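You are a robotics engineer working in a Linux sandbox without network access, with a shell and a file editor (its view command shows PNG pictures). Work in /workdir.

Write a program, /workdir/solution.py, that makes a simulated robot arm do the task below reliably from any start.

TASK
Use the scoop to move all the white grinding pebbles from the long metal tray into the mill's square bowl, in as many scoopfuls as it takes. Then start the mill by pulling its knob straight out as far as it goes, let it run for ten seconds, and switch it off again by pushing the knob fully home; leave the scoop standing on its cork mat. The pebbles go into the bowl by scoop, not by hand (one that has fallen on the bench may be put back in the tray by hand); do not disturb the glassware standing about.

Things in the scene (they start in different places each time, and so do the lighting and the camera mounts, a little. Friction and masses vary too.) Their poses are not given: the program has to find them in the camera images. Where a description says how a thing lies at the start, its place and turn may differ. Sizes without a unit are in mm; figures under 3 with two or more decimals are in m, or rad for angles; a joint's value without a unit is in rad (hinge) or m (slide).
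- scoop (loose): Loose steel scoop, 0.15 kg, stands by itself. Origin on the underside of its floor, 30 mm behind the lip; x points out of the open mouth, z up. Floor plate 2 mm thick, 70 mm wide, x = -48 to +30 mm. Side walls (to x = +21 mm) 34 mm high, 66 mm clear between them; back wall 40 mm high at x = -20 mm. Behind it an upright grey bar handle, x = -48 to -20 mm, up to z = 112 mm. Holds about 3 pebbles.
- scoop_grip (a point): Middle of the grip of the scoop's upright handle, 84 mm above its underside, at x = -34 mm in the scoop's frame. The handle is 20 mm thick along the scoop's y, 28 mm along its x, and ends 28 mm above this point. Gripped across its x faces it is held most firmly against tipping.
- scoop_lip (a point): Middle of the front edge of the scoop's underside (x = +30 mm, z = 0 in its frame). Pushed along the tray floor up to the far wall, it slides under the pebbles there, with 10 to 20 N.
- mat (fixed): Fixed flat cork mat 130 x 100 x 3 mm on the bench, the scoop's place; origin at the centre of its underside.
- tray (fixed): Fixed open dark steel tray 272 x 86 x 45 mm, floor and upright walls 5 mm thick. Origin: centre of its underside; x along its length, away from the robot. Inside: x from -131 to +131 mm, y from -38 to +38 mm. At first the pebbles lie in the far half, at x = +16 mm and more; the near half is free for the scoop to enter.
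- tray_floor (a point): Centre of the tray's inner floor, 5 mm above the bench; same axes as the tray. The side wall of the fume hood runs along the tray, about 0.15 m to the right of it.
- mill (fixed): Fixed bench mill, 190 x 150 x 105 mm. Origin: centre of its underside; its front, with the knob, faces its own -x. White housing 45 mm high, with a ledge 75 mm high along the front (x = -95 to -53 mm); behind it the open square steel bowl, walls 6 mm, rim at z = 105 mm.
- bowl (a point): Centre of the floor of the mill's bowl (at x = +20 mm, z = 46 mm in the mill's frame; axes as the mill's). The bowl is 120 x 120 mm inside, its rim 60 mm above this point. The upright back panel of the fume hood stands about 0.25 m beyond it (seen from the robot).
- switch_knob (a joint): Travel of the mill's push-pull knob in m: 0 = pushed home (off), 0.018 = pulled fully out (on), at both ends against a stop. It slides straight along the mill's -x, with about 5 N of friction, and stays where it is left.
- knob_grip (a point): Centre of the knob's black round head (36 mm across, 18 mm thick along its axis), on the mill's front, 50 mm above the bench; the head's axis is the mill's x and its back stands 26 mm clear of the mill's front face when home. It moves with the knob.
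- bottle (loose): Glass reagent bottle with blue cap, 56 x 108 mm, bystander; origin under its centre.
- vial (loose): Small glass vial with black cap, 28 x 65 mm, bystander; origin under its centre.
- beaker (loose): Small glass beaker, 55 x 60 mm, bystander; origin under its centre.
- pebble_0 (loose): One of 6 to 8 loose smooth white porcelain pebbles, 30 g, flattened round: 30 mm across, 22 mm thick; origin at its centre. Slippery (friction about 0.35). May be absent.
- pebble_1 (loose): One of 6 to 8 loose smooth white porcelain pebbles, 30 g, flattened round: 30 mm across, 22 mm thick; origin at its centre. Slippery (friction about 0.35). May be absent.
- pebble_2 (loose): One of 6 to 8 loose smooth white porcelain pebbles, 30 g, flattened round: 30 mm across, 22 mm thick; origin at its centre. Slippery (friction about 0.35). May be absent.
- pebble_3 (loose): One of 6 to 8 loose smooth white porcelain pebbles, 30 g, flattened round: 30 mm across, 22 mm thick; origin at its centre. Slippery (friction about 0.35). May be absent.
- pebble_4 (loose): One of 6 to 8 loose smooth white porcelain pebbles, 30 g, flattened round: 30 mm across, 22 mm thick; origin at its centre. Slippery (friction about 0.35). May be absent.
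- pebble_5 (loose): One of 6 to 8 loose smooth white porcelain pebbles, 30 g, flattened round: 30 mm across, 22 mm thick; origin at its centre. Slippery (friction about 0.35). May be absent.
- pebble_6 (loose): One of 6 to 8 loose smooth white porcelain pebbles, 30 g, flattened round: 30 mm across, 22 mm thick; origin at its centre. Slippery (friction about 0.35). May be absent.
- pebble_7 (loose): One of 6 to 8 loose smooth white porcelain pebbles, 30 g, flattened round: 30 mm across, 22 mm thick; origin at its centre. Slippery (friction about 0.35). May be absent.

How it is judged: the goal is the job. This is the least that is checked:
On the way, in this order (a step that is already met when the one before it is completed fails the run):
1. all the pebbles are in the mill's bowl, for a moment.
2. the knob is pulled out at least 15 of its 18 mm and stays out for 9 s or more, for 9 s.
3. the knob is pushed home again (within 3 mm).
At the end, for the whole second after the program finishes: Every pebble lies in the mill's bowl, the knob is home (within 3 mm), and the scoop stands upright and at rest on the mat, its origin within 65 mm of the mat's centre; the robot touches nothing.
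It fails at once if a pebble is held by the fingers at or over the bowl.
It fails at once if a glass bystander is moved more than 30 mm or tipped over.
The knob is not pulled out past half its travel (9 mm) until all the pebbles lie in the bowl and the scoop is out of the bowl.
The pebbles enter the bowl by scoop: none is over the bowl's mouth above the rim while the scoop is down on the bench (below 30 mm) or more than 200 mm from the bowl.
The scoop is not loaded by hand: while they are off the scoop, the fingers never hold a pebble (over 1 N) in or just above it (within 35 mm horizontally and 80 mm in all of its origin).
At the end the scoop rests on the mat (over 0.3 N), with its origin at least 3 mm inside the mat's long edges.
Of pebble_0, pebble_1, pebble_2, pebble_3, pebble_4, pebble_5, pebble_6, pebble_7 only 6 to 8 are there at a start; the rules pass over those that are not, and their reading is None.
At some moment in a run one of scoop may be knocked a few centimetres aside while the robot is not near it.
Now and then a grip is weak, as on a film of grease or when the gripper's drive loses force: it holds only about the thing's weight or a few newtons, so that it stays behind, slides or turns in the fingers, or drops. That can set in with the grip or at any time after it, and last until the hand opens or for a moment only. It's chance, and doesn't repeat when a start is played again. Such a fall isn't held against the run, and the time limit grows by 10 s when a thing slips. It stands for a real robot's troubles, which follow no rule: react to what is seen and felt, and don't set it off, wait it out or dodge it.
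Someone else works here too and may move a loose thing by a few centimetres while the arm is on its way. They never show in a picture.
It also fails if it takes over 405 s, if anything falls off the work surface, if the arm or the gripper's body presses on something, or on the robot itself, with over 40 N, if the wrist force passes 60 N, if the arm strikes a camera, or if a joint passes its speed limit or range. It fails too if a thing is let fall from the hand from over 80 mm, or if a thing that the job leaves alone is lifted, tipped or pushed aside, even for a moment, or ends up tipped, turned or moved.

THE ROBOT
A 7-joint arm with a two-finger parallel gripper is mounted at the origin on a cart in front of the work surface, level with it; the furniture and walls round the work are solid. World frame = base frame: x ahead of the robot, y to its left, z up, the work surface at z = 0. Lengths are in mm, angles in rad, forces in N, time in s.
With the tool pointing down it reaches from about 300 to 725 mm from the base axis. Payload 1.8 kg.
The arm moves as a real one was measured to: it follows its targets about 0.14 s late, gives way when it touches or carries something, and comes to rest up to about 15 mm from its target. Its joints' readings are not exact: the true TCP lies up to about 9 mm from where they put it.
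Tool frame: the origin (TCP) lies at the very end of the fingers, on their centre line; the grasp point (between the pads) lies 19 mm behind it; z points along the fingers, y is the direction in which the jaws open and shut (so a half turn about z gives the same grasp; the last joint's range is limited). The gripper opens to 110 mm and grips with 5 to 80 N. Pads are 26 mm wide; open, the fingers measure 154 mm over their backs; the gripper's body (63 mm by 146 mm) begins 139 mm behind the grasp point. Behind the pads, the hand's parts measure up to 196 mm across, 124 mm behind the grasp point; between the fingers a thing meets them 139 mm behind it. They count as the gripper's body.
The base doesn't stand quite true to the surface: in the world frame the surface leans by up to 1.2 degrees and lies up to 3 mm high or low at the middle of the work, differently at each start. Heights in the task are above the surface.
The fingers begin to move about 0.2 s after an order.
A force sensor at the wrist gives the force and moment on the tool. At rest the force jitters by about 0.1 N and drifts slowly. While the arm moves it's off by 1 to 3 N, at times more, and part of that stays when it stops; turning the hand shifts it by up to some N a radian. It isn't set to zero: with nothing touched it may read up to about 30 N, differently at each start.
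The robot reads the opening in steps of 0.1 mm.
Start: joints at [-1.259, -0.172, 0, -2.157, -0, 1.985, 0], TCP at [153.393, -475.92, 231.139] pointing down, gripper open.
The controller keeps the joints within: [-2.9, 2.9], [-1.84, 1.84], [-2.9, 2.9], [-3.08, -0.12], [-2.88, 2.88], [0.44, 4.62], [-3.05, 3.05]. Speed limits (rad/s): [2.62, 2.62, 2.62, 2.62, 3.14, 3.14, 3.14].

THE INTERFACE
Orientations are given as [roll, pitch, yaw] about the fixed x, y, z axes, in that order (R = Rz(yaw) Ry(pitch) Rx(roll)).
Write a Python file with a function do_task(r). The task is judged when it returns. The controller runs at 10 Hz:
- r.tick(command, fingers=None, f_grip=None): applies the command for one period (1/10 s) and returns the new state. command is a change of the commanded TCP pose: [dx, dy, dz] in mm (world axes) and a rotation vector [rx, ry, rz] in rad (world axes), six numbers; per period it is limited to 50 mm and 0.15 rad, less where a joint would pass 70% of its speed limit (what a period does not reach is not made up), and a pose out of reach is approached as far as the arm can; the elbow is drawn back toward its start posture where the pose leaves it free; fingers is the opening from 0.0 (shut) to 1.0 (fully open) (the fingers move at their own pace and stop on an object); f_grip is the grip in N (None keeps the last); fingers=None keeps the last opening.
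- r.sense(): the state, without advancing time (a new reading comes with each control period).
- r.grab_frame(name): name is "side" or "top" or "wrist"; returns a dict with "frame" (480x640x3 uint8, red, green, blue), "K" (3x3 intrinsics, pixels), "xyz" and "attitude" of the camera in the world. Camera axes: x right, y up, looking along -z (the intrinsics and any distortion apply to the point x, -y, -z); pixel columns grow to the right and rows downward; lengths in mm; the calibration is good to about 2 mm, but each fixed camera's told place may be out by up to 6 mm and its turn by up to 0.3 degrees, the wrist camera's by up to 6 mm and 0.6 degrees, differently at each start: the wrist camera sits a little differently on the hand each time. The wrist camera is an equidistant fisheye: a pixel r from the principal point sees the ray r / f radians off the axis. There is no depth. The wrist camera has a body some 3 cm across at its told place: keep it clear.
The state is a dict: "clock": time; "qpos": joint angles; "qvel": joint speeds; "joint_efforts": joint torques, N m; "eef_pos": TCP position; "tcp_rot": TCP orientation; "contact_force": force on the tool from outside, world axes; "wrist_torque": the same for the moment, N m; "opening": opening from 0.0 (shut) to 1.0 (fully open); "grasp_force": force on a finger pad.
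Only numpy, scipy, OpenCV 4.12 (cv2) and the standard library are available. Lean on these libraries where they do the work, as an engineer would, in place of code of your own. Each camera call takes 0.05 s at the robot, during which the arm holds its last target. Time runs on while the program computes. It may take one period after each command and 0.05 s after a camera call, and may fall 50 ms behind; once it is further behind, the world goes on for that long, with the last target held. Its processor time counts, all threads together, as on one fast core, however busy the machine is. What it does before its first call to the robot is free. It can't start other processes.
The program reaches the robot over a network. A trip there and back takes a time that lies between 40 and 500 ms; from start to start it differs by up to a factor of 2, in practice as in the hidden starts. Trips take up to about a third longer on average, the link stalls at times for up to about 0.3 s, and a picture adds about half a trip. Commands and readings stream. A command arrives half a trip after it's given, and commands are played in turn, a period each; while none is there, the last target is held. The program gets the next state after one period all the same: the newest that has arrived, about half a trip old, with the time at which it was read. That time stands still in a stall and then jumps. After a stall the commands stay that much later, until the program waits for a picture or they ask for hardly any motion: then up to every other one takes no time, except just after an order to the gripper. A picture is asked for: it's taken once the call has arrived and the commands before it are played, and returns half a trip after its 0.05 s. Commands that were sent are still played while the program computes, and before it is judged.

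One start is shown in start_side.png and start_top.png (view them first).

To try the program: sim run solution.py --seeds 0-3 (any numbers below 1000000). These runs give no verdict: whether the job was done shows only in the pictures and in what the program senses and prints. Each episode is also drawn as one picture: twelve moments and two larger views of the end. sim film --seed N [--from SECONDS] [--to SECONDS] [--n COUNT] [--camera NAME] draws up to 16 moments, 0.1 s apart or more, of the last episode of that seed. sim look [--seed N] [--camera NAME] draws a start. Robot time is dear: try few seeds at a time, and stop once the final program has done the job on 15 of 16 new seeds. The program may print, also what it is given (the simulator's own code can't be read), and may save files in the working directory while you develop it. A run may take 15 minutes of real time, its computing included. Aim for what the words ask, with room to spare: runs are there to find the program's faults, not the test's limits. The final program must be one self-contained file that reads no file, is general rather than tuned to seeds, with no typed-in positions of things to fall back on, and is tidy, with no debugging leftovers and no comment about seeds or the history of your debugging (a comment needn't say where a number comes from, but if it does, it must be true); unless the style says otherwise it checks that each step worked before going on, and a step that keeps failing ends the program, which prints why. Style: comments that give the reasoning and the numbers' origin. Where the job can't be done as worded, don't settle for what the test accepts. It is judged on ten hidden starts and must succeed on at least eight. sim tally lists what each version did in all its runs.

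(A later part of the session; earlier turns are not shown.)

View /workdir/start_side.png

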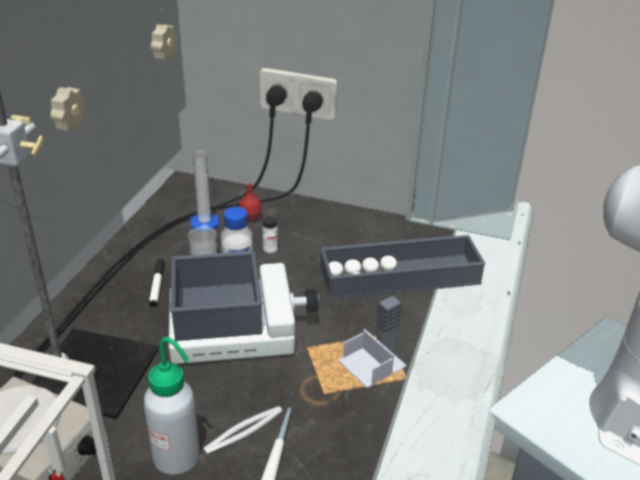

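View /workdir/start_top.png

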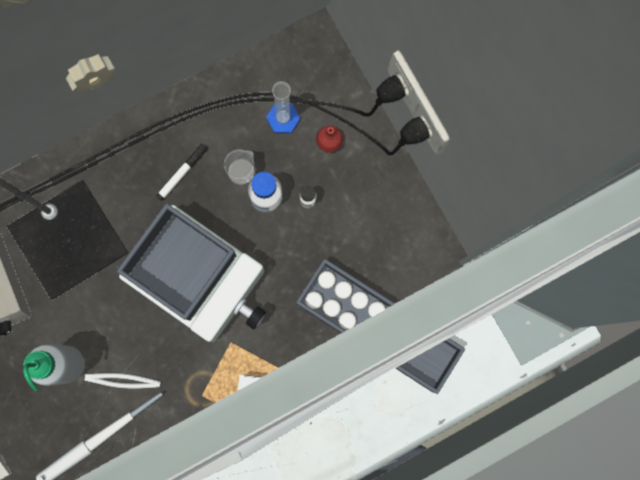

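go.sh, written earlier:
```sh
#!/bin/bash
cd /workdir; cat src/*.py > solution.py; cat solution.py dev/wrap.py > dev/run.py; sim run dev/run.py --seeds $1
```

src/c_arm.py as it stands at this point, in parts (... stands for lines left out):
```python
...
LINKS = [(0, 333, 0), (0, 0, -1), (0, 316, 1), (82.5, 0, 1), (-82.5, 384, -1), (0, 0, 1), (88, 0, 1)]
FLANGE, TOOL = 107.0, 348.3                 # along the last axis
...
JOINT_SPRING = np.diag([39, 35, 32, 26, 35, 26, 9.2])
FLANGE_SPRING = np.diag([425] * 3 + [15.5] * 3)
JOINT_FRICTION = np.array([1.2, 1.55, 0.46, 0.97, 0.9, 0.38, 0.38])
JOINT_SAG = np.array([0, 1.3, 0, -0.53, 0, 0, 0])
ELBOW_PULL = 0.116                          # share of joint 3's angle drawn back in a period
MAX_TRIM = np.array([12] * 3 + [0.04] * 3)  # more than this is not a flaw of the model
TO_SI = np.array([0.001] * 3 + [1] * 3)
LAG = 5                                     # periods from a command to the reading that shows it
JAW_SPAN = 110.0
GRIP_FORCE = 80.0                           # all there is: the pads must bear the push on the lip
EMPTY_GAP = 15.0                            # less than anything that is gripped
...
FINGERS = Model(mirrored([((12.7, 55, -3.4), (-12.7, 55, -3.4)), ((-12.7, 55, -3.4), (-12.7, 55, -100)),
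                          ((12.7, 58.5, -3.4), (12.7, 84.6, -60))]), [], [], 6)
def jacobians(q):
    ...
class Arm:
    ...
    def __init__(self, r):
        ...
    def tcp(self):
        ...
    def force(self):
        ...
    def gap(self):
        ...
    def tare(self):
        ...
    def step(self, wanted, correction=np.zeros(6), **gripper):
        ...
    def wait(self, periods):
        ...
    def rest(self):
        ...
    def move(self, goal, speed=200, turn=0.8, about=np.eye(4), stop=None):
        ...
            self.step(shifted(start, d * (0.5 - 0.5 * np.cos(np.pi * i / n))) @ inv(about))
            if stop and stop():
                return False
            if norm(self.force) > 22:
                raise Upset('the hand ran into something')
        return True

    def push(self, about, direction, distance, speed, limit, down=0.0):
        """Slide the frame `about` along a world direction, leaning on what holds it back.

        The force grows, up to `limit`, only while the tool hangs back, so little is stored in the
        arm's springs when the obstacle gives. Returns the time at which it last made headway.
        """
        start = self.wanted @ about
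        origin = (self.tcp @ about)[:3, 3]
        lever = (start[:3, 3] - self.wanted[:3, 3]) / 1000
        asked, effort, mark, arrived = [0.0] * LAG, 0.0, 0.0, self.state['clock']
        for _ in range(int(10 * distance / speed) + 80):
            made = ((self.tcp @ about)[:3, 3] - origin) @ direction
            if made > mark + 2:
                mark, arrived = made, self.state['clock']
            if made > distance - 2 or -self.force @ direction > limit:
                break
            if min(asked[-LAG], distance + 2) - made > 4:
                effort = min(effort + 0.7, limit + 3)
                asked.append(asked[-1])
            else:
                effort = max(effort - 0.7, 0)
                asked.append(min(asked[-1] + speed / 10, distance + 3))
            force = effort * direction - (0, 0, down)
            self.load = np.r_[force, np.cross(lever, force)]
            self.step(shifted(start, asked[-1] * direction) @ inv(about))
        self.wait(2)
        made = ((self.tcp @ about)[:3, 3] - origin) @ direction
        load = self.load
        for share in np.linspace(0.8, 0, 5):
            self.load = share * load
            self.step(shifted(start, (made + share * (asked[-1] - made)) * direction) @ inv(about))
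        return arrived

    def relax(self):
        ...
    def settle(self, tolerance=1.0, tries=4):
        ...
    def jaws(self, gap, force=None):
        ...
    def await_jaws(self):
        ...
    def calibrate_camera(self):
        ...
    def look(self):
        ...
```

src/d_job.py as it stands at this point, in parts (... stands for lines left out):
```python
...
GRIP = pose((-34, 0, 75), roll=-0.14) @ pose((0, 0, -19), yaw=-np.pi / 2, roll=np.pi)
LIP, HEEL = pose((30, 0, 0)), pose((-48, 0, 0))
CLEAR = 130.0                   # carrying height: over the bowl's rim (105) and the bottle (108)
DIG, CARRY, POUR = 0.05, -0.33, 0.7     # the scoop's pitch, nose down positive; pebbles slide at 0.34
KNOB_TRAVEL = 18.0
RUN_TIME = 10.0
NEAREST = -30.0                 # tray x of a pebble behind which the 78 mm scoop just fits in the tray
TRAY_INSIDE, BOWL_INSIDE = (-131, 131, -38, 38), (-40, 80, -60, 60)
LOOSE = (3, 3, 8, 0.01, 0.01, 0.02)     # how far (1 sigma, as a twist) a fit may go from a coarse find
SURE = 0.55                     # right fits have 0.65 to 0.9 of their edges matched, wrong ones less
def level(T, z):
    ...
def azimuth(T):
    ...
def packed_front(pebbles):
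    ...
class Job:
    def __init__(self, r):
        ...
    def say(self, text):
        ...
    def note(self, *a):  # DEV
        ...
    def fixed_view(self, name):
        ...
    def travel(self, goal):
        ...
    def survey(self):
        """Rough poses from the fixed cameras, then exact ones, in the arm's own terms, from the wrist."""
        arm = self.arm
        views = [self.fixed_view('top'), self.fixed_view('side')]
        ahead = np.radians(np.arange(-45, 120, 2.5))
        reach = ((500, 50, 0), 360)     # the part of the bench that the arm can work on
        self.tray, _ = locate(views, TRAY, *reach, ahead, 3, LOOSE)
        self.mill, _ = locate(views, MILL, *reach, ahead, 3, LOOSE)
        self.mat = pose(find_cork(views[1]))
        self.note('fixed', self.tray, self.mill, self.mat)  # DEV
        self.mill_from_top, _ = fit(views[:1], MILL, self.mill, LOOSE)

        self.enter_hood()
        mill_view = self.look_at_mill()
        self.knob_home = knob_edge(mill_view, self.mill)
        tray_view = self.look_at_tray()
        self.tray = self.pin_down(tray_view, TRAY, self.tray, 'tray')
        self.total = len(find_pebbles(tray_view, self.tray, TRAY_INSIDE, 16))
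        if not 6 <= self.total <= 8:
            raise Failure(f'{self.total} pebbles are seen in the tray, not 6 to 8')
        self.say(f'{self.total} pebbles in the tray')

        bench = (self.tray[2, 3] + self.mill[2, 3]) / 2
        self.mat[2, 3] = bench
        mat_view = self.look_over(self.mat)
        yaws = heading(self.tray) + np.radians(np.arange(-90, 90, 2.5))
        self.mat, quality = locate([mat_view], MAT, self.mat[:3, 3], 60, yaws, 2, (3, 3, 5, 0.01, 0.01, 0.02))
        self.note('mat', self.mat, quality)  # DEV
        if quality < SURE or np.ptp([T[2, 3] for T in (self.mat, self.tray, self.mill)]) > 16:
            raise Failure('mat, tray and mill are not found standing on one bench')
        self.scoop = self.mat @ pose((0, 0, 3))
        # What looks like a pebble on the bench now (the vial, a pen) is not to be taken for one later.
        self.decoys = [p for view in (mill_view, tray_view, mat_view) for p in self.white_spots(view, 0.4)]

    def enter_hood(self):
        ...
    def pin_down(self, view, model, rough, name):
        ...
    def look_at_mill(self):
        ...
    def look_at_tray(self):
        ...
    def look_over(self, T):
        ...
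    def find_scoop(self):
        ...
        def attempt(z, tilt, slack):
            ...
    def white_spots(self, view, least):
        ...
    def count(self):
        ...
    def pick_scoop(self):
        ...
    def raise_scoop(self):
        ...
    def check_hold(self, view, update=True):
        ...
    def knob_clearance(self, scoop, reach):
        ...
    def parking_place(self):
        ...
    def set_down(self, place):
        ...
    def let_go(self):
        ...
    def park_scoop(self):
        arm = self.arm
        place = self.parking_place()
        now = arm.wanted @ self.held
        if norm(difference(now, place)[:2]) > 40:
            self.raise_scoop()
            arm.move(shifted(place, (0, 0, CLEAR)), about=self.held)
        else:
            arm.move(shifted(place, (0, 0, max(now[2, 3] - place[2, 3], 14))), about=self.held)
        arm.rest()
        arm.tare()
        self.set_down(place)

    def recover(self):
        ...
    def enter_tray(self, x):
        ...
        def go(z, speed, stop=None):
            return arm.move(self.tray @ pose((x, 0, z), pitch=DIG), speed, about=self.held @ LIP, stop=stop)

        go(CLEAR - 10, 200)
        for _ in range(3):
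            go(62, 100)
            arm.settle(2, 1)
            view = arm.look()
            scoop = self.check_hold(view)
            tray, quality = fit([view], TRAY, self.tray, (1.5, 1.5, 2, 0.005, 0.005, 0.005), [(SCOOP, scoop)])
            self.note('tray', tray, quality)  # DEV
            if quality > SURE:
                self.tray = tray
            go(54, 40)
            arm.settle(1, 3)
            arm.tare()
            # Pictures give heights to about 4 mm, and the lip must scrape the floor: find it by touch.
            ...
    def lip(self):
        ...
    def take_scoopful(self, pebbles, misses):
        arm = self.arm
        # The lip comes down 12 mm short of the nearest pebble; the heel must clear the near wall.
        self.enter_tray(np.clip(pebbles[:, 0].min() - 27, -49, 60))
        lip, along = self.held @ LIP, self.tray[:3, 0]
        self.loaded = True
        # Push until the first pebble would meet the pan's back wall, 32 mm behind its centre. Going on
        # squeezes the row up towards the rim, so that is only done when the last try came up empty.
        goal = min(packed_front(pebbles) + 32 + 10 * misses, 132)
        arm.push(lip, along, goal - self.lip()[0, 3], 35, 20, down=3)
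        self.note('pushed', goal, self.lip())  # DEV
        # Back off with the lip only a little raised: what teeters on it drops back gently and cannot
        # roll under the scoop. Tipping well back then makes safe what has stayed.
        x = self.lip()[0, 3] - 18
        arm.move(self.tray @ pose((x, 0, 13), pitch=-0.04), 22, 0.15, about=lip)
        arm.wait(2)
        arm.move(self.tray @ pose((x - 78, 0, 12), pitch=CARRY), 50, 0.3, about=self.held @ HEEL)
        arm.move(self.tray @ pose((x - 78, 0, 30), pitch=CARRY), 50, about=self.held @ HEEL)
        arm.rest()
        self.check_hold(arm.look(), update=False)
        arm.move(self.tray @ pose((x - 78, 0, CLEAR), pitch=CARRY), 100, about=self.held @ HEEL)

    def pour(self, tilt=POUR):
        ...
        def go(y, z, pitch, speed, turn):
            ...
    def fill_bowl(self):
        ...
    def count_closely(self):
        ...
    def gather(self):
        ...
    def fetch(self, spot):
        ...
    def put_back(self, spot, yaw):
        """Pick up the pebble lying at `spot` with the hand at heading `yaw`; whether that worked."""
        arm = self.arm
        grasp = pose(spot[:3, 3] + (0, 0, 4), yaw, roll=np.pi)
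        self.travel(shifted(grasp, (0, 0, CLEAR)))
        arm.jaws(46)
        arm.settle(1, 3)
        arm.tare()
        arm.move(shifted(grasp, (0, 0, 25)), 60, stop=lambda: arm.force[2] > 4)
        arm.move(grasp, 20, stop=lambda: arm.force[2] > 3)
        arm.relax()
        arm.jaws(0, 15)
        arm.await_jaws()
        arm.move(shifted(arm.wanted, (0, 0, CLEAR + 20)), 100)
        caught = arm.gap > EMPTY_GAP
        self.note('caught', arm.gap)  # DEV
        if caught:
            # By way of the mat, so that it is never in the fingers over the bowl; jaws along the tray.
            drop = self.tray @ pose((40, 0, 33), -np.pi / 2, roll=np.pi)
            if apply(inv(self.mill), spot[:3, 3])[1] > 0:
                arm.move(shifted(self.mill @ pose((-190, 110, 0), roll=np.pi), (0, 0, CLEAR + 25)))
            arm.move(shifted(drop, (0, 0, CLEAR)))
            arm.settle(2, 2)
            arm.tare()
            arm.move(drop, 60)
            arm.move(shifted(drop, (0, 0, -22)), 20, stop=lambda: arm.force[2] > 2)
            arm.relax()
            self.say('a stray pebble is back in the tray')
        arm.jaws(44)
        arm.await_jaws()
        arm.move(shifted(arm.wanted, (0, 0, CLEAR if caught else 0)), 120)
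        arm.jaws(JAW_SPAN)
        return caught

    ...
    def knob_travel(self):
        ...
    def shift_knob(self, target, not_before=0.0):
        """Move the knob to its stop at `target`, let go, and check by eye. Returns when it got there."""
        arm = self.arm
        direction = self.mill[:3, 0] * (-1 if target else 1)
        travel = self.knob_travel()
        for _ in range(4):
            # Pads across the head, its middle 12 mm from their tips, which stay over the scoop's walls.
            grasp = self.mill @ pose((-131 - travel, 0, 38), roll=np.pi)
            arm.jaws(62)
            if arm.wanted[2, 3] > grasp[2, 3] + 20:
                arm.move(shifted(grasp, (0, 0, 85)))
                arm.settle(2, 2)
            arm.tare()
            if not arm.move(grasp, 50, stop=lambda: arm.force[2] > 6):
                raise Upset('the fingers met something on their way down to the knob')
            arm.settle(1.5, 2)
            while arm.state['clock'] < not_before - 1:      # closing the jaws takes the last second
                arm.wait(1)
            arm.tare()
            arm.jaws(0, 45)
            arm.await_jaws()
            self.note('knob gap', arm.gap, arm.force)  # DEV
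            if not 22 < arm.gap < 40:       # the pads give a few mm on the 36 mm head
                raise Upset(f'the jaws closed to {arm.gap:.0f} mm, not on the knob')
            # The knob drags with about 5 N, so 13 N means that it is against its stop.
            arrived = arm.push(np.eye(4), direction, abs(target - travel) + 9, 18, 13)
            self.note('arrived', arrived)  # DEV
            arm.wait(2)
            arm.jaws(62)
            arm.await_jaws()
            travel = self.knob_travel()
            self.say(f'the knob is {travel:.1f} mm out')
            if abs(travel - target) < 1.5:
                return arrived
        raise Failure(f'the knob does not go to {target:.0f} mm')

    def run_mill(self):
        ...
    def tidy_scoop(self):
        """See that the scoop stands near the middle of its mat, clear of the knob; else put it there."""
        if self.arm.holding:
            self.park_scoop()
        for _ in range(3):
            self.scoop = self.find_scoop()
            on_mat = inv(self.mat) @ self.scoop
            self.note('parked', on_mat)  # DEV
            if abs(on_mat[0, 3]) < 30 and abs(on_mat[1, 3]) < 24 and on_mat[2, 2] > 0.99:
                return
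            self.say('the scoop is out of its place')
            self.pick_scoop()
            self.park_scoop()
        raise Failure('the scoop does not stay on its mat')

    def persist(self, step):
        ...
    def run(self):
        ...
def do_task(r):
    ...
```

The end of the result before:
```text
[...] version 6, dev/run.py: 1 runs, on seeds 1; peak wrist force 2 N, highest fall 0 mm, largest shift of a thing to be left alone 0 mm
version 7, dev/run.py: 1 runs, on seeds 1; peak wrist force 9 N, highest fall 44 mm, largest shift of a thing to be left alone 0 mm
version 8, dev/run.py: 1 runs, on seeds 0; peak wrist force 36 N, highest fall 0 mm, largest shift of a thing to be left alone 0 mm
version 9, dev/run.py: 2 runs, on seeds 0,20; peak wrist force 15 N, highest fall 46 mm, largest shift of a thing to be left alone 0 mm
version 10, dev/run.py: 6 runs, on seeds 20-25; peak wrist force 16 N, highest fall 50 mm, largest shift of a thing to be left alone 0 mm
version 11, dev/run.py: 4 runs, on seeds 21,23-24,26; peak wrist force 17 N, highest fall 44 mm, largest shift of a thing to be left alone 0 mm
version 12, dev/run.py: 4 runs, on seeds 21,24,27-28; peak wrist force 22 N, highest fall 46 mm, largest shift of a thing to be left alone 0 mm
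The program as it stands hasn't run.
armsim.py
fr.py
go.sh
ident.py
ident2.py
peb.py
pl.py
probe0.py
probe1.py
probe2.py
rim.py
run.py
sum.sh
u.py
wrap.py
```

```bash
cd /workdir; cat dev/wrap.py dev/pl.py dev/fr.py; ls data | tail -30; ls /tmp/run*.txt; grep -h pushed /tmp/run3.txt /tmp/run2.txt | head -40
```

```text


import pickle as _pk, traceback as _tb
_inner = do_task
class _Log:
    def __init__(s, r): s.r, s.log, s.fr, s.s0 = r, [], [], r.sense()
    def sense(s): return s.r.sense()
    def tick(s, c, **k):
        st = s.r.tick(c, **k); s.log.append((np.array(c), k, st)); return st
    def grab_frame(s, n):
        f = s.r.grab_frame(n); s.fr.append((n, f, s.r.sense(), len(s.log))); return f
def do_task(r):
    np.set_printoptions(suppress=True, linewidth=200)
    L = _Log(r)
    try: _inner(L)
    except Exception: print(_tb.format_exc())
    k = '%.2f' % [f for n, f, _, _ in L.fr if n == 'top'][0]['xyz'][0]
    print('KEY', k)
    _pk.dump((L.s0, L.log, L.fr), open('data/r_%s.pkl' % k, 'wb'))
import sys;sys.path.insert(0,'/workdir/dev')
from u import *
s0,log,fr=pickle.load(open('data/r_%s.pkl'%sys.argv[1],'rb'))
a,b=(float(x) for x in sys.argv[2:4]) if len(sys.argv)>2 else (0,999)
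L=[s for c,k,s in log if a<=s['clock']<=b];t=[s['clock'] for s in L];g=lambda k:np.array([s[k] for s in L])
R0=Rm(L[0]['tcp_rot']);yaw=L[0]['tcp_rot'][2]+np.pi/2;Z=Rm([0,0,yaw])
plot([('pos',t,(g('eef_pos')-g('eef_pos')[0])@Z),('rot',t,[Z.T@Rot.from_matrix(Rm(e)@R0.T).as_rotvec() for e in g('tcp_rot')]),('F',t,(g('contact_force')-g('contact_force')[0])@Z),('M',t,(g('wrist_torque')-g('wrist_torque')[0])@Z),('gap',t,g('opening')*110),('grasp',t,g('grasp_force'))],'/tmp/o2.png',1800,240)
import sys;sys.path.insert(0,'/workdir/dev')
from u import *
s0,log,fr=pickle.load(open('data/r_%s.pkl'%sys.argv[1],'rb'))
a,b=(float(x) for x in sys.argv[2:4]) if len(sys.argv)>2 else (0,999)
ims=[]
for i,(n,f,s,k) in enumerate(fr):
    if a<=s['clock']<=b:
        im=f['frame'][...,::-1].copy();cv2.putText(im,'%d: %.1f'%(i,s['clock']),(5,470),0,.8,(0,255,255),2);ims.append(im)
n=3 if len(ims)<=9 else 4
if len(ims)>16: ims=[cv2.resize(i,(400,300),interpolation=cv2.INTER_AREA) for i in ims];n=5
sheet(ims,n,'/tmp/o.png')
p0_390.50.pkl
p0_393.72.pkl
p0_396.70.pkl
p0_399.05.pkl
p0_400.56.pkl
p0_403.72.pkl
p0_405.26.pkl
p0_406.50.pkl
p0_408.46.pkl
p0_414.08.pkl
p0_418.82.pkl
p0_419.85.pkl
p0_423.78.pkl
p0_429.40.pkl
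p0_431.84.pkl
p0_439.79.pkl
p1.pkl
p2.pkl
r_371.79.pkl
r_385.80.pkl
r_388.93.pkl
r_396.70.pkl
r_399.05.pkl
r_405.26.pkl
r_416.03.pkl
r_418.82.pkl
r_429.40.pkl
r_438.24.pkl
r_439.79.pkl
r_first.pkl
/tmp/run1.txt
/tmp/run2.txt
/tmp/run3.txt
          47.4 pushed 58.03 [79.6  0.1 12.5 -1.   0.4  1.8]
          86.3 pushed 90.17 [88.6  0.2  4.8 -0.3  2.5  0.4]
          117.6 pushed 106.18 [130.    0.8   5.7  -0.    0.7  -0.3]
          148.3 pushed 132.0 [131.2   2.4   4.3   0.5   2.8  -0.1]
          57.2 pushed 88.02 [91.2 -1.5  7.2  0.   2.7  0. ]
          85.0 pushed 119.09 [121.3  -0.    6.3   0.1   3.   -0.1]
          65.8 pushed 88.22 [88.1 -1.2  5.6 -0.1  2.9 -0.1]
          94.3 pushed 115.81 [117.7   0.4   5.3  -0.1   2.7   0. ]
          123.4 pushed 132.0 [130.6  -0.8   5.6  -0.1   2.8   0. ]
          39.5 pushed 58.4 [56.5 -0.5  5.4  0.1  3.3  0.1]
          67.0 pushed 84.11 [88.1  1.   5.2  0.1  2.8  0. ]
          94.2 pushed 118.15 [119.2  -0.1   5.3   0.    3.1   0. ]
          122.0 pushed 132.0 [130.7   0.3   5.1   0.1   3.2   0. ]
          43.0 pushed 41.03 [44.9  2.6  4.5  0.2  2.6  0.3]
          45.0 pushed 62.03 [47.9  3.9  4.3  0.4  3.   0.4]
          75.7 pushed 49.01 [48.   4.   4.6  0.3  2.9  0.5]
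          76.4 pushed 70.01 [40.5  0.8  4.7  0.1  2.9  0.2]
          107.9 pushed 49.85 [48.7  4.   4.7  0.3  3.   0.7]
          108.6 pushed 70.85 [41.6  1.4  4.8  0.1  2.9  0.4]
          139.6 pushed 49.85 [48.7  3.9  4.8  0.3  3.   0.7]
          140.4 pushed 70.85 [40.9  1.3  4.8  0.1  2.9  0.3]
          170.9 pushed 49.51 [48.3  4.1  4.7  0.2  3.   0.9]
          171.7 pushed 70.51 [40.7  1.2  4.8  0.1  3.   0.6]
          203.5 pushed 49.51 [48.2  4.   4.8  0.2  2.9  0.6]
          204.2 pushed 70.51 [40.5  1.1  4.8  0.1  2.9  0.2]
          234.9 pushed 49.51 [48.3  3.9  4.8  0.2  3.   0.7]
          235.6 pushed 70.51 [41.4  1.6  4.8  0.1  2.9  0.3]
          267.6 pushed 49.51 [48.3  4.   4.8  0.2  3.   0.8]
          268.3 pushed 70.51 [41.2  1.7  4.8  0.1  3.   0.4]
          299.0 pushed 49.51 [48.7  4.   4.9  0.2  3.   0.8]
          299.7 pushed 70.51 [41.2  1.8  4.8  0.2  3.   0.4]
          330.0 pushed 49.51 [48.2  4.1  4.9  0.2  3.   1. ]
          330.7 pushed 70.51 [40.7  1.4  4.9  0.1  3.   0.6]
          361.5 pushed 49.91 [48.6  4.   4.9  0.2  3.   0.8]
          362.2 pushed 70.91 [40.9  1.6  4.9  0.1  2.9  0.3]
          392.4 pushed 50.57 [49.2  4.1  4.9  0.2  3.1  1.1]
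          393.1 pushed 71.57 [42.   2.1  4.8  0.1  3.1  0.7]
          38.6 pushed 42.63 [45.5  0.2  4.9  0.2  2.8 -0. ]
          40.8 pushed 63.63 [69.2 -0.2  5.2 -0.1  2.3  0.2]
          67.1 pushed 101.07 [99.7  0.6  4.9  0.3  2.8 -0. ]
```

```bash
cd /workdir; python3 - <<'E'
import re
p='src/c_arm.py'; s=open(p).read()
s=s.replace("def push(self, about, direction, distance, speed, limit, down=0.0):","def push(self, about, direction, distance, speed, limit, bias=np.zeros(3)):")
s=s.replace("""        arm's springs when the obstacle gives. Returns the time at which it last made headway.
""","""        arm's springs when the obstacle gives. `bias` is a steady force exerted all the while.
        Returns the time at which it last made headway.
""")
s=s.replace("force = effort * direction - (0, 0, down)","force = effort * direction + bias")
open(p,'w').write(s)
p='src/d_job.py'; s=open(p).read()
old=s[s.index("        arm.push(lip, along, goal - self.lip()[0, 3], 35, 20, down=3)"):s.index("        # Back off with the lip only")]
new='''        # Pebbles can wedge against the front edge of a side wall, and fly if forced. So push gently at
        # first, and after a jam draw back and try with the scoop held against one wall, then the other.
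        for limit, side in ((10, 0), (10, -2.5), (13, 2.5), (20, -2.5)):
            if side:
                arm.move(self.tray @ pose((self.lip()[0, 3] - 12, side / 2, 4), pitch=DIG), 40, about=lip)
                arm.rest()
            arm.push(lip, along, goal - self.lip()[0, 3], 35, limit, self.tray[:3, :3] @ (0, side, -3))
            self.note('pushed', limit, goal, self.lip())  # DEV
            if self.lip()[0, 3] > goal - 6:
                break
'''
s=s.replace(old,new)
open(p,'w').write(s)
E
grep -n "tray \[" /tmp/run3.txt | head -3; cat dev/rim.py; python3 - <<'E'
import re
for f in ['/tmp/run3.txt']:
    print(''.join(l for l in open(f) if 'down' in l or 'seed' in l))
E
```

```text
6:          12.1 tray [457.6 -29.6  13.2  -0.3   0.1  39.7] 0.86
16:          33.0 tray [458.3 -31.4  12.4  -0.2   0.3  39.8] 0.86
24:          67.3 tray [458.2 -31.1  12.4  -0.2   0.3  39.7] 0.87
import sys,re;sys.path.insert(0,'dev')
from u import *
S=load();seen=set()
for blk in re.split(r'\nseed ','\n'+''.join(open(p).read() for p in sys.argv[1:])):
    m=re.search(r'KEY (\S+)',blk)
    if not m or m[1] in seen: continue
    seen.add(m[1]);s0,log,fr=pickle.load(open(f'data/r_{m[1]}.pkl','rb'));num=lambda x:[float(y) for y in x.split()]
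    for h,t0,T,t1 in re.findall(r'held \[(.*?)\] \S+\n\s+([\d.]+) tray \[(.*?)\] \S+\n\s+([\d.]+) down',blk):
        held=S.inv(tw(S,*num(h))@S.GRIP);T=tw(S,*num(T))
        L=np.array([S.untwist(S.inv(T)@S.pose(s['eef_pos'],*s['tcp_rot'][::-1])@held@S.LIP) for c,k,s in log if float(t0)<s['clock']<=float(t1)])
        i=np.argmax(L[:,2]<46.5);j=np.where(L[:i,2]>L[max(i-8,0),2]-.3)[0][-1]
        print(blk[:3],t0,'hover y %.1f z %.1f'%tuple(L[j,1:3]),' rim y %.1f yaw %.1f'%(np.interp(-45,-L[i-1:i+3,2],L[i-1:i+3,1]),57*L[i,5]),' seq',L[j:i+6,1].round(1))
seed 21: ran (233.39 s, 2.15 s of it while the program computed)
          39.0 down [-2.2 -1.7  5.2 -0.2  2.   0.1] [-1.5, 0.24, 7.24]
          72.3 down [ 34.3 -12.8  42.5  -2.    1.2   0.3] [-1.85, -1.0, 11.83]
          81.3 down [26.8 -1.9  5.7 -0.3  2.4 -0. ] [-1.77, 0.37, 6.18]
          112.0 down [62.4 -1.7  6.  -0.4  2.3  0. ] [-0.53, -0.57, 4.29]
          143.1 down [64.8 -1.7  6.  -0.4  2.1  0.1] [-0.95, -0.83, 5.18]
seed 24: ran (163.62 s, 2.28 s of it while the program computed)
          51.4 down [-9.8 -3.1  3.1 -0.3  2.7 -0. ] [-3.19, 0.75, 8.4]
          81.2 down [56.5 -2.5  8.1 -0.4  2.6  0.1] [-1.75, -0.03, 6.17]
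seed 27: ran (184.5 s, 1.96 s of it while the program computed)
          60.4 down [-5.2 -3.5  4.2 -0.6  2.5  0. ] [-1.31, -0.42, 5.32]
          90.0 down [63.4 -3.1  5.6 -0.5  2.4 -0. ] [-0.49, -0.34, 4.49]
          119.7 down [63.7 -2.7  6.1 -0.5  2.4  0. ] [-0.83, -0.23, 3.7]
seed 28: ran (203.03 s, 2.06 s of it while the program computed)
          34.9 down [-10.   -1.7   5.   -0.3   2.9   0.1] [-2.67, 0.24, 6.3]
          63.5 down [31.  -1.7  6.4 -0.3  2.7  0.1] [-2.38, -0.02, 7.03]
          90.8 down [59.8 -1.5  7.3 -0.2  2.8  0.1] [-3.45, 0.23, 8.45]
          118.3 down [60.1 -1.6  7.4 -0.3  2.8  0.1] [-3.48, 0.11, 8.12]
seed 21 drawn, picture: /workdir/pics/film_52_21.png
seed 24 drawn, picture: /workdir/pics/film_52_24.png
seed 27 drawn, picture: /workdir/pics/film_52_27.png
seed 28 drawn, picture: /workdir/pics/film_52_28.png
```

```bash
cd /workdir; python3 - <<'E'
p='src/d_job.py'; s=open(p).read()
s=s.replace("""            return arm.move(self.tray @ pose((x, 0, z), pitch=DIG), speed, about=self.held @ LIP, stop=stop)
""","""            # The lip strays about 1 mm to the right on its way down to the rim.
            return arm.move(self.tray @ pose((x, 0.8, z), pitch=DIG), speed, about=self.held @ LIP, stop=stop)
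""")
s=s.replace("arm.settle(1, 3)\n            arm.tare()\n            # Pictures","arm.settle(1, 5)\n            arm.tare()\n            # Pictures")
open(p,'w').write(s)
E
cat > dev/fault.py <<'E'

# emulated faults: FAULTS = [(method, nth call, ticks later, 'drop'|'weak')]
_pending = []
def _hook(name, nth, delay, kind):
    f = getattr(Job, name); n = [0]
    def g(self, *a, **k):
        n[0] += 1
        if n[0] == nth: _pending.append([delay, kind])
        return f(self, *a, **k)
    setattr(Job, name, g)
for _f in FAULTS: _hook(*_f)
_tick = _Log.tick
def _ftick(s, c, **k):
    fake = False
    for p in _pending:
        p[0] -= 1
        if p[0] == 0: print('   >>> fault', p[1], s.r.sense()['clock'])
        if p[1] == 'drop':
            if p[0] == 0: k = dict(fingers=31/110)
            if p[0] == -4: k = dict(fingers=0.0)
        elif p[0] == 0: fake = True
    st = _tick(s, c, **k)
    if fake: st = dict(st, grasp_force=20.0)
    return st
_Log.tick = _ftick
E
cat > dev/fgo.sh <<'E'
#!/bin/bash
cd /workdir; (cat src/*.py dev/wrap.py; echo "FAULTS = $2"; cat dev/fault.py) > dev/fault_$1.py; sim run dev/fault_$1.py --seeds $1 > /tmp/f$1.txt 2>&1
E
chmod +x dev/fgo.sh
dev/fgo.sh 30 "[('count',1,10,'drop')]"; dev/fgo.sh 31 "[('take_scoopful',1,75,'weak'),('pour',2,30,'weak')]"; cut -c1-170 /tmp/f30.txt /tmp/f31.txt
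```

```text
seed 30: ran (183.27 s, 1.9 s of it while the program computed)
  peaks (forces smoothed over 0.04 s; joint_speed as a share of its limit): {'wrist_N': 15.58, 'joint_speed': 0.4}
  printed:
          0.0 fixed [532.7  96.6   4.4  -0.2  -0.   49.4] [495.6 336.7   1.7  -0.2  -0.8  54.5] [389.1 153.1   0.    0.    0.    0. ]
          7.6 mill [506.4 346.7   4.8  -0.1  -1.1  54.4] 0.8
          11.2 tray [537.3  96.2   7.6  -0.3  -0.8  49.4] 0.85
     11.2 s: 7 pebbles in the tray
          13.1 mat [415.1 156.8   3.1  -0.   -0.1  51.4] 0.93
          14.9 scoop [430.6 171.2   8.2  -1.3  -0.9  89.5] 0.97
          18.8 scoop [430.7 170.6   7.4  -1.2  -0.9  89.5] 0.86
          21.3 scoop [430.3 170.2   6.5  -1.4  -1.   89.7] 0.86
     22.4 s: the grip on the scoop gave way
          27.2 scoop [429.3 170.3   7.1  -0.5   0.3  89.7] 0.88
          29.9 scoop [429.8 169.5   6.9  -1.2  -0.7  89.6] 0.86
          33.1 scoop [429.5 169.3   6.4  -1.3  -1.   89.4] 0.9
          35.3 held [-0.3 -1.5  0.3  0.1  0.3  0.2] 0.89
       >>> fault drop 37.2333
     37.8 s: the grip on the scoop gave way
          42.6 scoop [472.2 167.2   9.7  -1.   -0.9  63. ] 0.86
          44.6 scoop [471.7 166.6   8.4  -0.9  -1.1  63.3] 0.91
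          48.5 scoop [471.3 166.3   7.5  -1.   -1.2  63.1] 0.89
          50.7 held [ 0.1 -0.2  0.2  0.1  0.  -0.1] 0.92
     53.2 s: 7 in the tray, 0 in the bowl
          53.2 pebbles [[116.0, -18.0], [82.0, -22.0], [50.0, -22.0], [18.0, -19.0], [82.0, 16.0], [17.0, 18.0], [49.0, 17.0]]
          56.6 held [ 0.2 -0.2 -0.2  0.1  0.1 -0.2] 0.92
          56.6 tray [537.5  95.    7.3  -0.   -0.7  49.4] 0.86
          62.0 down [-7.8 -3.3  5.5 -0.5  2.4 -0.1] [-2.49, 0.41, 6.08]
          66.2 pushed 10.0 58.42 [59.5  0.6  5.2  0.1  3.  -0.1]
          70.3 held [ 0.2 -0.4  0.4 -0.4  0.1 -0.4] 0.87
          77.4 poured [0.82, 0.11, 0.06, -2.13, -0.94, 2.23, 0.5]
     81.5 s: 6 in the tray, 1 in the bowl
          81.5 pebbles [[60.0, -23.0], [121.0, -17.0], [119.0, 16.0], [59.0, 16.0], [90.0, -21.0], [89.0, 10.0]]
          85.0 held [ 0.1 -0.1 -0.2  0.1  0.1 -0.3] 0.93
          85.0 tray [537.2  95.6   6.9   0.3  -0.5  49.3] 0.86
          90.3 down [36.5 -2.8  5.9 -0.6  2.2 -0. ] [-1.09, -0.28, 5.21]
          94.7 pushed 10.0 88.33 [88.7  1.4  5.5  0.2  2.8 -0.3]
          98.5 held [ 0.2 -0.5  0.9 -0.4  0.  -0.4] 0.82
          105.6 poured [0.8, 0.12, 0.06, -2.13, -0.95, 2.24, 0.49]
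    109.8 s: 4 in the tray, 3 in the bowl
          109.8 pebbles [[120.0, -16.0], [118.0, 17.0], [90.0, -25.0], [89.0, 5.0]]
          113.4 held [ 0.2  0.  -0.5  0.2  0.1 -0.2] 0.93
          113.4 tray [537.   95.8   6.4   0.5  -0.6  49.4] 0.81
          118.5 down [63.7 -1.2  6.8 -0.5  2.3  0. ] [-0.6, -0.29, 4.15]
          122.7 pushed 10.0 119.38 [123.2   2.6   5.3   0.    2.2   0. ]
          126.7 held [ 0.2 -0.2  0.  -0.4  0.1 -0.2] 0.83
          133.8 poured [0.78, 0.12, 0.06, -2.13, -0.95, 2.25, 0.48]
    138.0 s: 0 in the tray, 7 in the bowl
          138.0 pebbles []
          144.4 set [ 3.8 -1.8  2.2 -0.4 -0.7  0.1] [-1.43, -0.99, 6.96]
          148.5 scoop [417.6 159.9   6.9  -0.9  -0.9  51.4] 0.86
          148.5 parked [ 4.  -0.1  3.7 -1.  -0.3 -0. ]
          151.7 mill [506.1 347.    4.9  -0.2  -1.   54.4] 0.77
          157.4 knob gap 30.25 [0.11, -0.65, 0.52]
          162.4 arrived 159.83
    163.9 s: the knob is 18.8 mm out
          169.7 knob gap 30.25 [1.07, -0.68, 0.42]
          174.8 arrived 174.01
    176.3 s: the knob is 0.5 mm out
          181.7 scoop [417.8 159.8   7.3  -0.9  -0.8  51.3] 0.87
          181.7 parked [ 4.  -0.2  4.1 -1.1 -0.3 -0.2]
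    181.7 s: done: the pebbles are in the bowl, the mill has run and is off, the scoop is on its mat
    KEY 361.70
seed 30 drawn, picture: /workdir/pics/film_53_30.png
1 run
seed 31: ran (223.87 s, 2.25 s of it while the program computed)
  peaks (forces smoothed over 0.04 s; joint_speed as a share of its limit): {'wrist_N': 15.98, 'joint_speed': 0.43}; upsets: ['scoop knocked at 189.9 s']
  printed:
          0.0 fixed [513.9   7.9  -3.7   0.2  -0.7  50.6] [534.9 324.7  -2.7   0.3  -0.4  52.7] [433.  140.1   0.    0.    0.    0. ]
          8.3 mill [539.5 336.2   9.4  -0.2  -1.1  52.8] 0.78
          11.8 tray [512.6  10.5   6.4  -0.5  -0.5  50.6] 0.81
     11.8 s: 6 pebbles in the tray
          14.1 mat [451.5 143.    5.4  -0.   -0.1  51.1] 0.98
          16.0 scoop [466.3 147.4  11.4  -0.   -0.7  51.5] 0.85
          19.2 scoop [466.5 146.9  10.5  -0.2  -1.6  51.4] 0.87
          21.9 scoop [466.7 146.9   8.5  -0.1  -1.8  51.4] 0.89
          24.3 held [-0.1 -1.3  0.1 -0.3  0.2  0.2] 0.89
     27.4 s: 6 in the tray, 0 in the bowl
          27.4 pebbles [[83.0, -24.0], [118.0, 16.0], [18.0, -23.0], [51.0, -19.0], [84.0, 20.0], [19.0, 18.0]]
          31.2 held [ 0.  -1.8 -0.9 -1.4  0.1 -0.2] 0.87
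          31.2 tray [513.2   9.2   7.6  -0.4  -0.5  50.8] 0.77
       >>> fault weak 35.55
     35.6 s: the grip on the scoop gave way
          39.4 set [ 0.9 -2.9  0.7 -0.4 -0.2  0.1] [-2.06, 0.25, 6.74]
          43.4 scoop [492.1 -19.7   9.4  -0.2  -2.   50.7] 0.88
          46.5 scoop [492.6 -22.   15.    0.7  -1.2  50.8] 0.87
          50.6 scoop [492.3 -21.3  12.6   1.   -1.3  50.5] 0.84
          53.0 held [ 0.  -3.9  2.2  0.6  0.   0.1] 0.86
     56.6 s: 6 in the tray, 0 in the bowl
          56.6 pebbles [[118.0, 17.0], [83.0, -23.0], [18.0, -22.0], [51.0, -18.0], [84.0, 21.0], [19.0, 19.0]]
          60.2 held [ 0.1 -3.6  2.1  1.  -0.1 -0. ] 0.92
          60.2 tray [513.1   9.3   7.4  -0.2  -0.4  50.9] 0.78
          67.5 down [-6.4 -3.2  5.6 -0.8  2.5  0. ] [-1.33, -0.12, 5.94]
          74.2 pushed 10.0 88.33 [69.3 -3.1  6.8 -0.3  3.2 -1. ]
          78.0 pushed 10.0 88.33 [71.4 -3.   6.8  0.1  3.9 -0.7]
          81.6 pushed 13.0 88.33 [89.5  3.5  7.   0.   3.1  0. ]
          85.8 held [ 0.1 -3.6  1.6  0.9 -0.2 -0. ] 0.81
          92.9 poured [0.82, 0.18, 0.01, -2.03, -0.91, 2.21, 0.44]
     97.3 s: 4 in the tray, 2 in the bowl
          97.3 pebbles [[119.0, -24.0], [119.0, 19.0], [82.0, 22.0], [96.0, -6.0]]
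          100.9 held [ 0.2 -3.6  2.6  0.9 -0.1 -0.1] 0.86
          100.9 tray [512.7  10.1   6.4   0.1  -0.3  50.9] 0.76
          106.1 down [57.7 -2.9  7.4 -0.6  2.4  0. ] [-1.19, -0.34, 5.12]
          109.7 pushed 10.0 113.23 [111.6   1.3   6.2   0.1   3.   -0.1]
          113.8 held [ 0.4 -3.7  2.   0.8 -0.3 -0.2] 0.76
       >>> fault weak 117.9917
    118.1 s: the grip on the scoop gave way
          126.2 set [ 0.5 -1.2  2.5 -0.2 -0.2  0.1] [-2.64, -0.44, 7.83]
          130.3 scoop [452.4 144.2   9.4  -0.6  -1.3  51.4] 0.88
          132.2 scoop [452.3 143.9   8.5  -0.2  -1.6  51.6] 0.9
          135.3 scoop [452.6 143.3   8.6  -0.4  -1.8  51.4] 0.86
          137.7 held [-0.1  0.3 -1.4  0.1  0.   0.4] 0.88
          144.7 poured [0.8, 0.16, -0.01, -2.07, -0.93, 2.27, 0.42]
    149.2 s: 2 in the tray, 4 in the bowl
          149.2 pebbles [[117.0, -25.0], [116.0, 6.0]]
          152.7 held [ 0.  -0.2 -1.4 -0.9 -0.   0.2] 0.86
          152.7 tray [512.8  10.1   6.4   0.1  -0.4  50.9] 0.8
          157.9 down [61.  -3.1  6.8 -0.5  2.5  0. ] [-1.93, -0.25, 6.22]
          161.7 pushed 10.0 132.0 [131.1   0.9   6.1  -0.    3.   -0.1]
          165.8 held [ 0.4  0.1 -3.2 -0.3 -0.3  0.1] 0.88
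          172.9 poured [0.75, 0.14, 0.02, -2.09, -0.96, 2.3, 0.43]
    177.6 s: 0 in the tray, 6 in the bowl
          177.6 pebbles []
          184.0 set [ 4.  -0.8  1.8 -0.5 -0.7  0.3] [-2.14, -0.78, 8.03]
          188.4 scoop [453.4 143.8  10.9  -0.4  -1.   51.2] 0.87
          188.4 parked [ 1.9 -0.9  5.5 -0.7 -0.6  0.1]
          191.7 mill [539.6 336.5   9.6  -0.3  -1.3  52.6] 0.77
          197.7 knob gap 32.56 [-0.89, -1.18, 4.0]
          202.8 arrived 200.28
    204.4 s: the knob is 17.8 mm out
          210.1 knob gap 32.56 [1.52, -1.48, -0.67]
          215.3 arrived 212.54
    216.9 s: the knob is -0.2 mm out
          222.3 scoop [419.6 130.6   9.2  -0.2  -1.5  47.8] 0.89
          222.3 parked [-29.7  17.    3.9  -0.7  -1.2  -3.3]
    222.3 s: done: the pebbles are in the bowl, the mill has run and is off, the scoop is on its mat
    KEY 358.55
seed 31 drawn, picture: /workdir/pics/film_54_31.png
1 run
```

```bash
cd /workdir; python3 - <<'E'
p='src/d_job.py'; s=open(p).read()
s=s.replace("""        self.scoop = self.mat @ pose((0, 0, 3))
""","""        self.scoop = self.place = self.parking_place()
""")
s=s.replace("""        place = self.parking_place()
        now = arm.wanted @ self.held
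""","""        place, now = self.place, arm.wanted @ self.held
""")
s=s.replace("""            on_mat = inv(self.mat) @ self.scoop
            self.note('parked', on_mat)  # DEV
            if abs(on_mat[0, 3]) < 30 and abs(on_mat[1, 3]) < 24 and on_mat[2, 2] > 0.99:
""","""            off = difference(self.scoop, self.place)
            self.note('parked', inv(self.mat) @ self.scoop, off)  # DEV
            if norm(off[:2]) < 15 and norm(off[3:5]) < 0.1 and abs(off[5]) < 0.3:
""")
s=s.replace("""not_before - 1:      # closing the jaws takes the last second""","""not_before - 1.5:    # gripping and taking up the load fill the rest""")
open(p,'w').write(s)
E
dev/fgo.sh 32 "[('pour',1,12,'drop')]"; dev/fgo.sh 33 "[('enter_tray',1,8,'drop')]"; cut -c1-170 /tmp/f32.txt /tmp/f33.txt
```

```text
seed 32: ran (163.77 s, 39.17 s of it while the program computed)
  peaks (forces smoothed over 0.04 s; joint_speed as a share of its limit): {'wrist_N': 12.9, 'joint_speed': 0.52}; upsets: ['scoop knocked at 58.1 s']
  printed:
          0.0 fixed [461.5  28.4   0.9   0.1  -0.4  55. ] [495.2 351.7   2.5   0.4  -0.4  50.5] [395.3 164.1   0.    0.    0.    0. ]
          8.8 mill [502.5 350.    8.7   0.   -0.9  50.4] 0.74
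          12.1 tray [468.9  24.9   8.4  -0.7  -0.6  54.8] 0.88
     12.1 s: 7 pebbles in the tray
          14.3 mat [406.9 159.8   6.4  -0.   -0.1  52. ] 0.95
          16.3 scoop [402.6 174.3  10.8  -0.4  -1.   77.6] 0.83
          19.9 scoop [402.7 173.8  10.3  -0.3  -1.3  77.7] 0.83
          24.5 scoop [402.6 173.1  11.2   1.   -0.1  77.6] 0.84
          27.1 held [-0.1 -0.4 -1.2 -1.8 -0.2  0.2] 0.88
     30.4 s: 7 in the tray, 0 in the bowl
          30.4 pebbles [[117.0, -21.0], [118.0, 17.0], [18.0, -25.0], [82.0, -21.0], [50.0, -21.0], [50.0, 18.0], [18.0, 21.0]]
          34.4 held [-0.2  0.  -1.6 -1.7 -0.2  0.3] 0.85
          34.4 tray [470.1  22.9   9.7  -0.8  -0.8  55.1] 0.82
          41.6 down [-4.6 -2.7  6.  -0.5  2.4 -0. ] [-2.6, -0.04, 7.98]
          48.3 pushed 10.0 58.27 [53.2 -2.7  5.5 -0.1  3.2 -0.4]
          52.6 held [-0.1 -0.1 -1.9  0.8 -0.2  0.4] 0.77
       >>> fault drop 54.8333
     55.3 s: the grip on the scoop gave way
          61.3 scoop [530.2 237.7  46.3 -14.    5.4 -40.2] 0.63
          72.1 scoop [531.6 239.2  47.  -14.5   5.8 -40.1] 0.5
     72.1 s: the scoop has been moved
          78.3 scoop [543.6 228.8  37.   -9.2 -12.5 140.6] 0.69
          90.6 scoop [544.3 228.3  37.3  -7.1 -12.  140.9] 0.59
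          93.5 scoop [542.6 227.2  37.2  -5.6  -9.5 141.4] 0.53
     93.5 s: the scoop has been moved
          99.1 scoop [529.8 233.8  45.    5.1  12.  -37.4] 0.67
          110.3 scoop [531.2 232.7  41.4   5.2  10.7 -37.7] 0.66
          114.7 scoop [531.4 233.1  42.8   6.7  10.7 -37.9] 0.6
    115.7 s: the jaws closed to 0 mm, not on the handle
          122.0 scoop [538.5 229.   27.4  -1.3  -0.3 142.2] 0.7
          135.2 scoop [537.  225.   29.8   1.5  -0.8 142.4] 0.56
          137.9 scoop [536.4 224.4  30.3   2.7   0.6 142.9] 0.5
    137.9 s: the scoop has been moved
          143.8 scoop [537.8 227.9  42.3  -0.6  -1.3 143. ] 0.67
          155.6 scoop [538.4 225.3  39.2   1.4  -3.1 142.4] 0.63
          158.4 scoop [538.1 224.7  42.    1.7  -0.8 143.1] 0.56
    159.4 s: the jaws closed to 0 mm, not on the handle
    stopped: too many upsets in one step
    KEY 396.61
seed 32 drawn, picture: /workdir/pics/film_55_32.png
1 run
seed 33: ran (178.35 s, 1.93 s of it while the program computed)
  peaks (forces smoothed over 0.04 s; joint_speed as a share of its limit): {'wrist_N': 16.81, 'joint_speed': 0.37}; upsets: ['scoop knocked at 31.1 s']
  printed:
          0.0 fixed [532.3  62.3  -8.3  -0.7   0.4  53.8] [510.5 343.4  -7.5   0.8   0.1  49.6] [395.8 192.    0.    0.    0.    0. ]
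          8.3 mill [517.2 349.6   7.5   0.4   0.1  49.5] 0.84
          11.4 tray [539.4  70.3   8.1  -0.4  -0.2  54. ] 0.89
     11.4 s: 6 pebbles in the tray
          13.8 mat [413.3 185.2   7.2  -0.    0.   38.3] 0.87
          15.5 scoop [408.4 174.9  11.7   0.1   0.3  76.7] 0.96
          19.1 scoop [408.4 174.1  11.2   0.4   0.4  76.7] 0.91
          21.7 scoop [408.4 173.7  10.7   0.2   0.1  76.5] 0.87
          24.1 held [-0.2 -0.5 -0.8  0.1  0.2 -0. ] 0.89
     27.0 s: 6 in the tray, 0 in the bowl
          27.0 pebbles [[115.0, -20.0], [19.0, -24.0], [82.0, -22.0], [51.0, -22.0], [18.0, 15.0], [50.0, 20.0]]
       >>> fault drop 28.075
     28.6 s: the grip on the scoop gave way
          33.0 scoop [504.7  16.   10.    0.1  -0.   54. ] 0.87
          37.0 scoop [504.8  14.5  12.8  -0.1   0.2  53.8] 0.88
          39.4 scoop [504.2  14.3  12.5  -0.1   0.4  53.8] 0.86
          41.8 held [-0.1 -1.6 -1.6 -0.8  0.2 -0.1] 0.93
     45.3 s: 6 in the tray, 0 in the bowl
          45.3 pebbles [[115.0, -20.0], [19.0, -24.0], [82.0, -22.0], [51.0, -22.0], [18.0, 15.0], [49.0, 20.0]]
          49.2 held [-0.1 -1.7 -1.6 -1.2  0.2 -0.1] 0.92
          49.2 tray [540.5  68.7   8.3  -0.5  -0.3  54. ] 0.87
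          54.4 down [-7.  -1.7  5.4 -0.4  2.6  0.1] [-1.28, 0.04, 4.97]
          58.5 pushed 10.0 58.13 [58.4  1.5  4.3  0.1  3.   0.1]
          62.4 held [-0.  -1.7 -2.3 -1.2  0.1 -0.2] 0.91
          69.4 poured [0.84, 0.17, 0.02, -2.05, -0.9, 2.19, 0.5]
     73.4 s: 5 in the tray, 1 in the bowl
          73.4 pebbles [[118.0, -18.0], [88.0, -21.0], [59.0, -7.0], [67.0, 26.0], [97.0, 26.0]]
          77.2 held [-0.  -1.7 -1.9 -1.3  0.1 -0.1] 0.92
          77.2 tray [540.5  69.1   7.9  -0.7  -0.5  54. ] 0.88
          82.4 down [35.  -1.5  6.  -0.4  2.5  0.1] [-0.89, -0.26, 4.82]
          86.4 pushed 10.0 91.62 [97.2  3.5  4.3  0.2  2.6  0. ]
          90.3 held [ 0.1 -1.7 -2.7 -1.2  0.1 -0.2] 0.88
          97.2 poured [0.82, 0.17, 0.02, -2.05, -0.9, 2.2, 0.49]
    101.4 s: 2 in the tray, 4 in the bowl
          101.4 pebbles [[118.0, -11.0], [117.0, 22.0]]
          105.1 held [ 0.1 -1.7 -2.  -1.3  0.  -0.1] 0.93
          105.1 tray [540.5  69.3   8.   -0.9  -0.7  54. ] 0.88
          110.4 down [64.1 -1.1  5.8 -0.5  2.3  0.1] [-0.79, -0.37, 4.85]
          115.7 pushed 10.0 132.0 [131.1   3.    4.2   0.3   3.   -0.1]
          119.7 held [ 0.1 -1.6 -2.8 -1.2 -0.  -0.2] 0.93
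          126.6 poured [0.81, 0.17, 0.02, -2.05, -0.9, 2.22, 0.48]
    130.8 s: 0 in the tray, 6 in the bowl
          130.8 pebbles []
          137.6 set [ 0.9 -2.1  2.8 -0.3 -0.3  0.1] [-2.49, -0.24, 7.59]
          141.7 scoop [406.2 169.7  13.2  -0.    1.1  37.7] 0.88
          141.7 parked [-15.2  -7.7   6.    0.3   1.   -0.6] [1.54, -2.27, 2.98, -0.01, 0.02, -0.01]
          145.5 mill [516.9 350.1   7.5   0.4   0.2  49.5] 0.81
          151.4 knob gap 32.56 [-0.07, -0.33, 0.61]
          156.7 arrived 155.37
    158.3 s: the knob is 18.8 mm out
          164.7 knob gap 32.56 [-0.77, -1.62, 3.42]
          169.9 arrived 167.33
    171.5 s: the knob is 0.5 mm out
          176.7 scoop [406.2 169.6  13.3   0.1   1.2  37.8] 0.88
          176.7 parked [-15.2  -7.8   6.1   0.5   1.   -0.5] [1.6, -2.35, 3.13, -0.0, 0.02, -0.01]
    176.7 s: done: the pebbles are in the bowl, the mill has run and is off, the scoop is on its mat
    KEY 437.88
seed 33 drawn, picture: /workdir/pics/film_56_33.png
1 run
```

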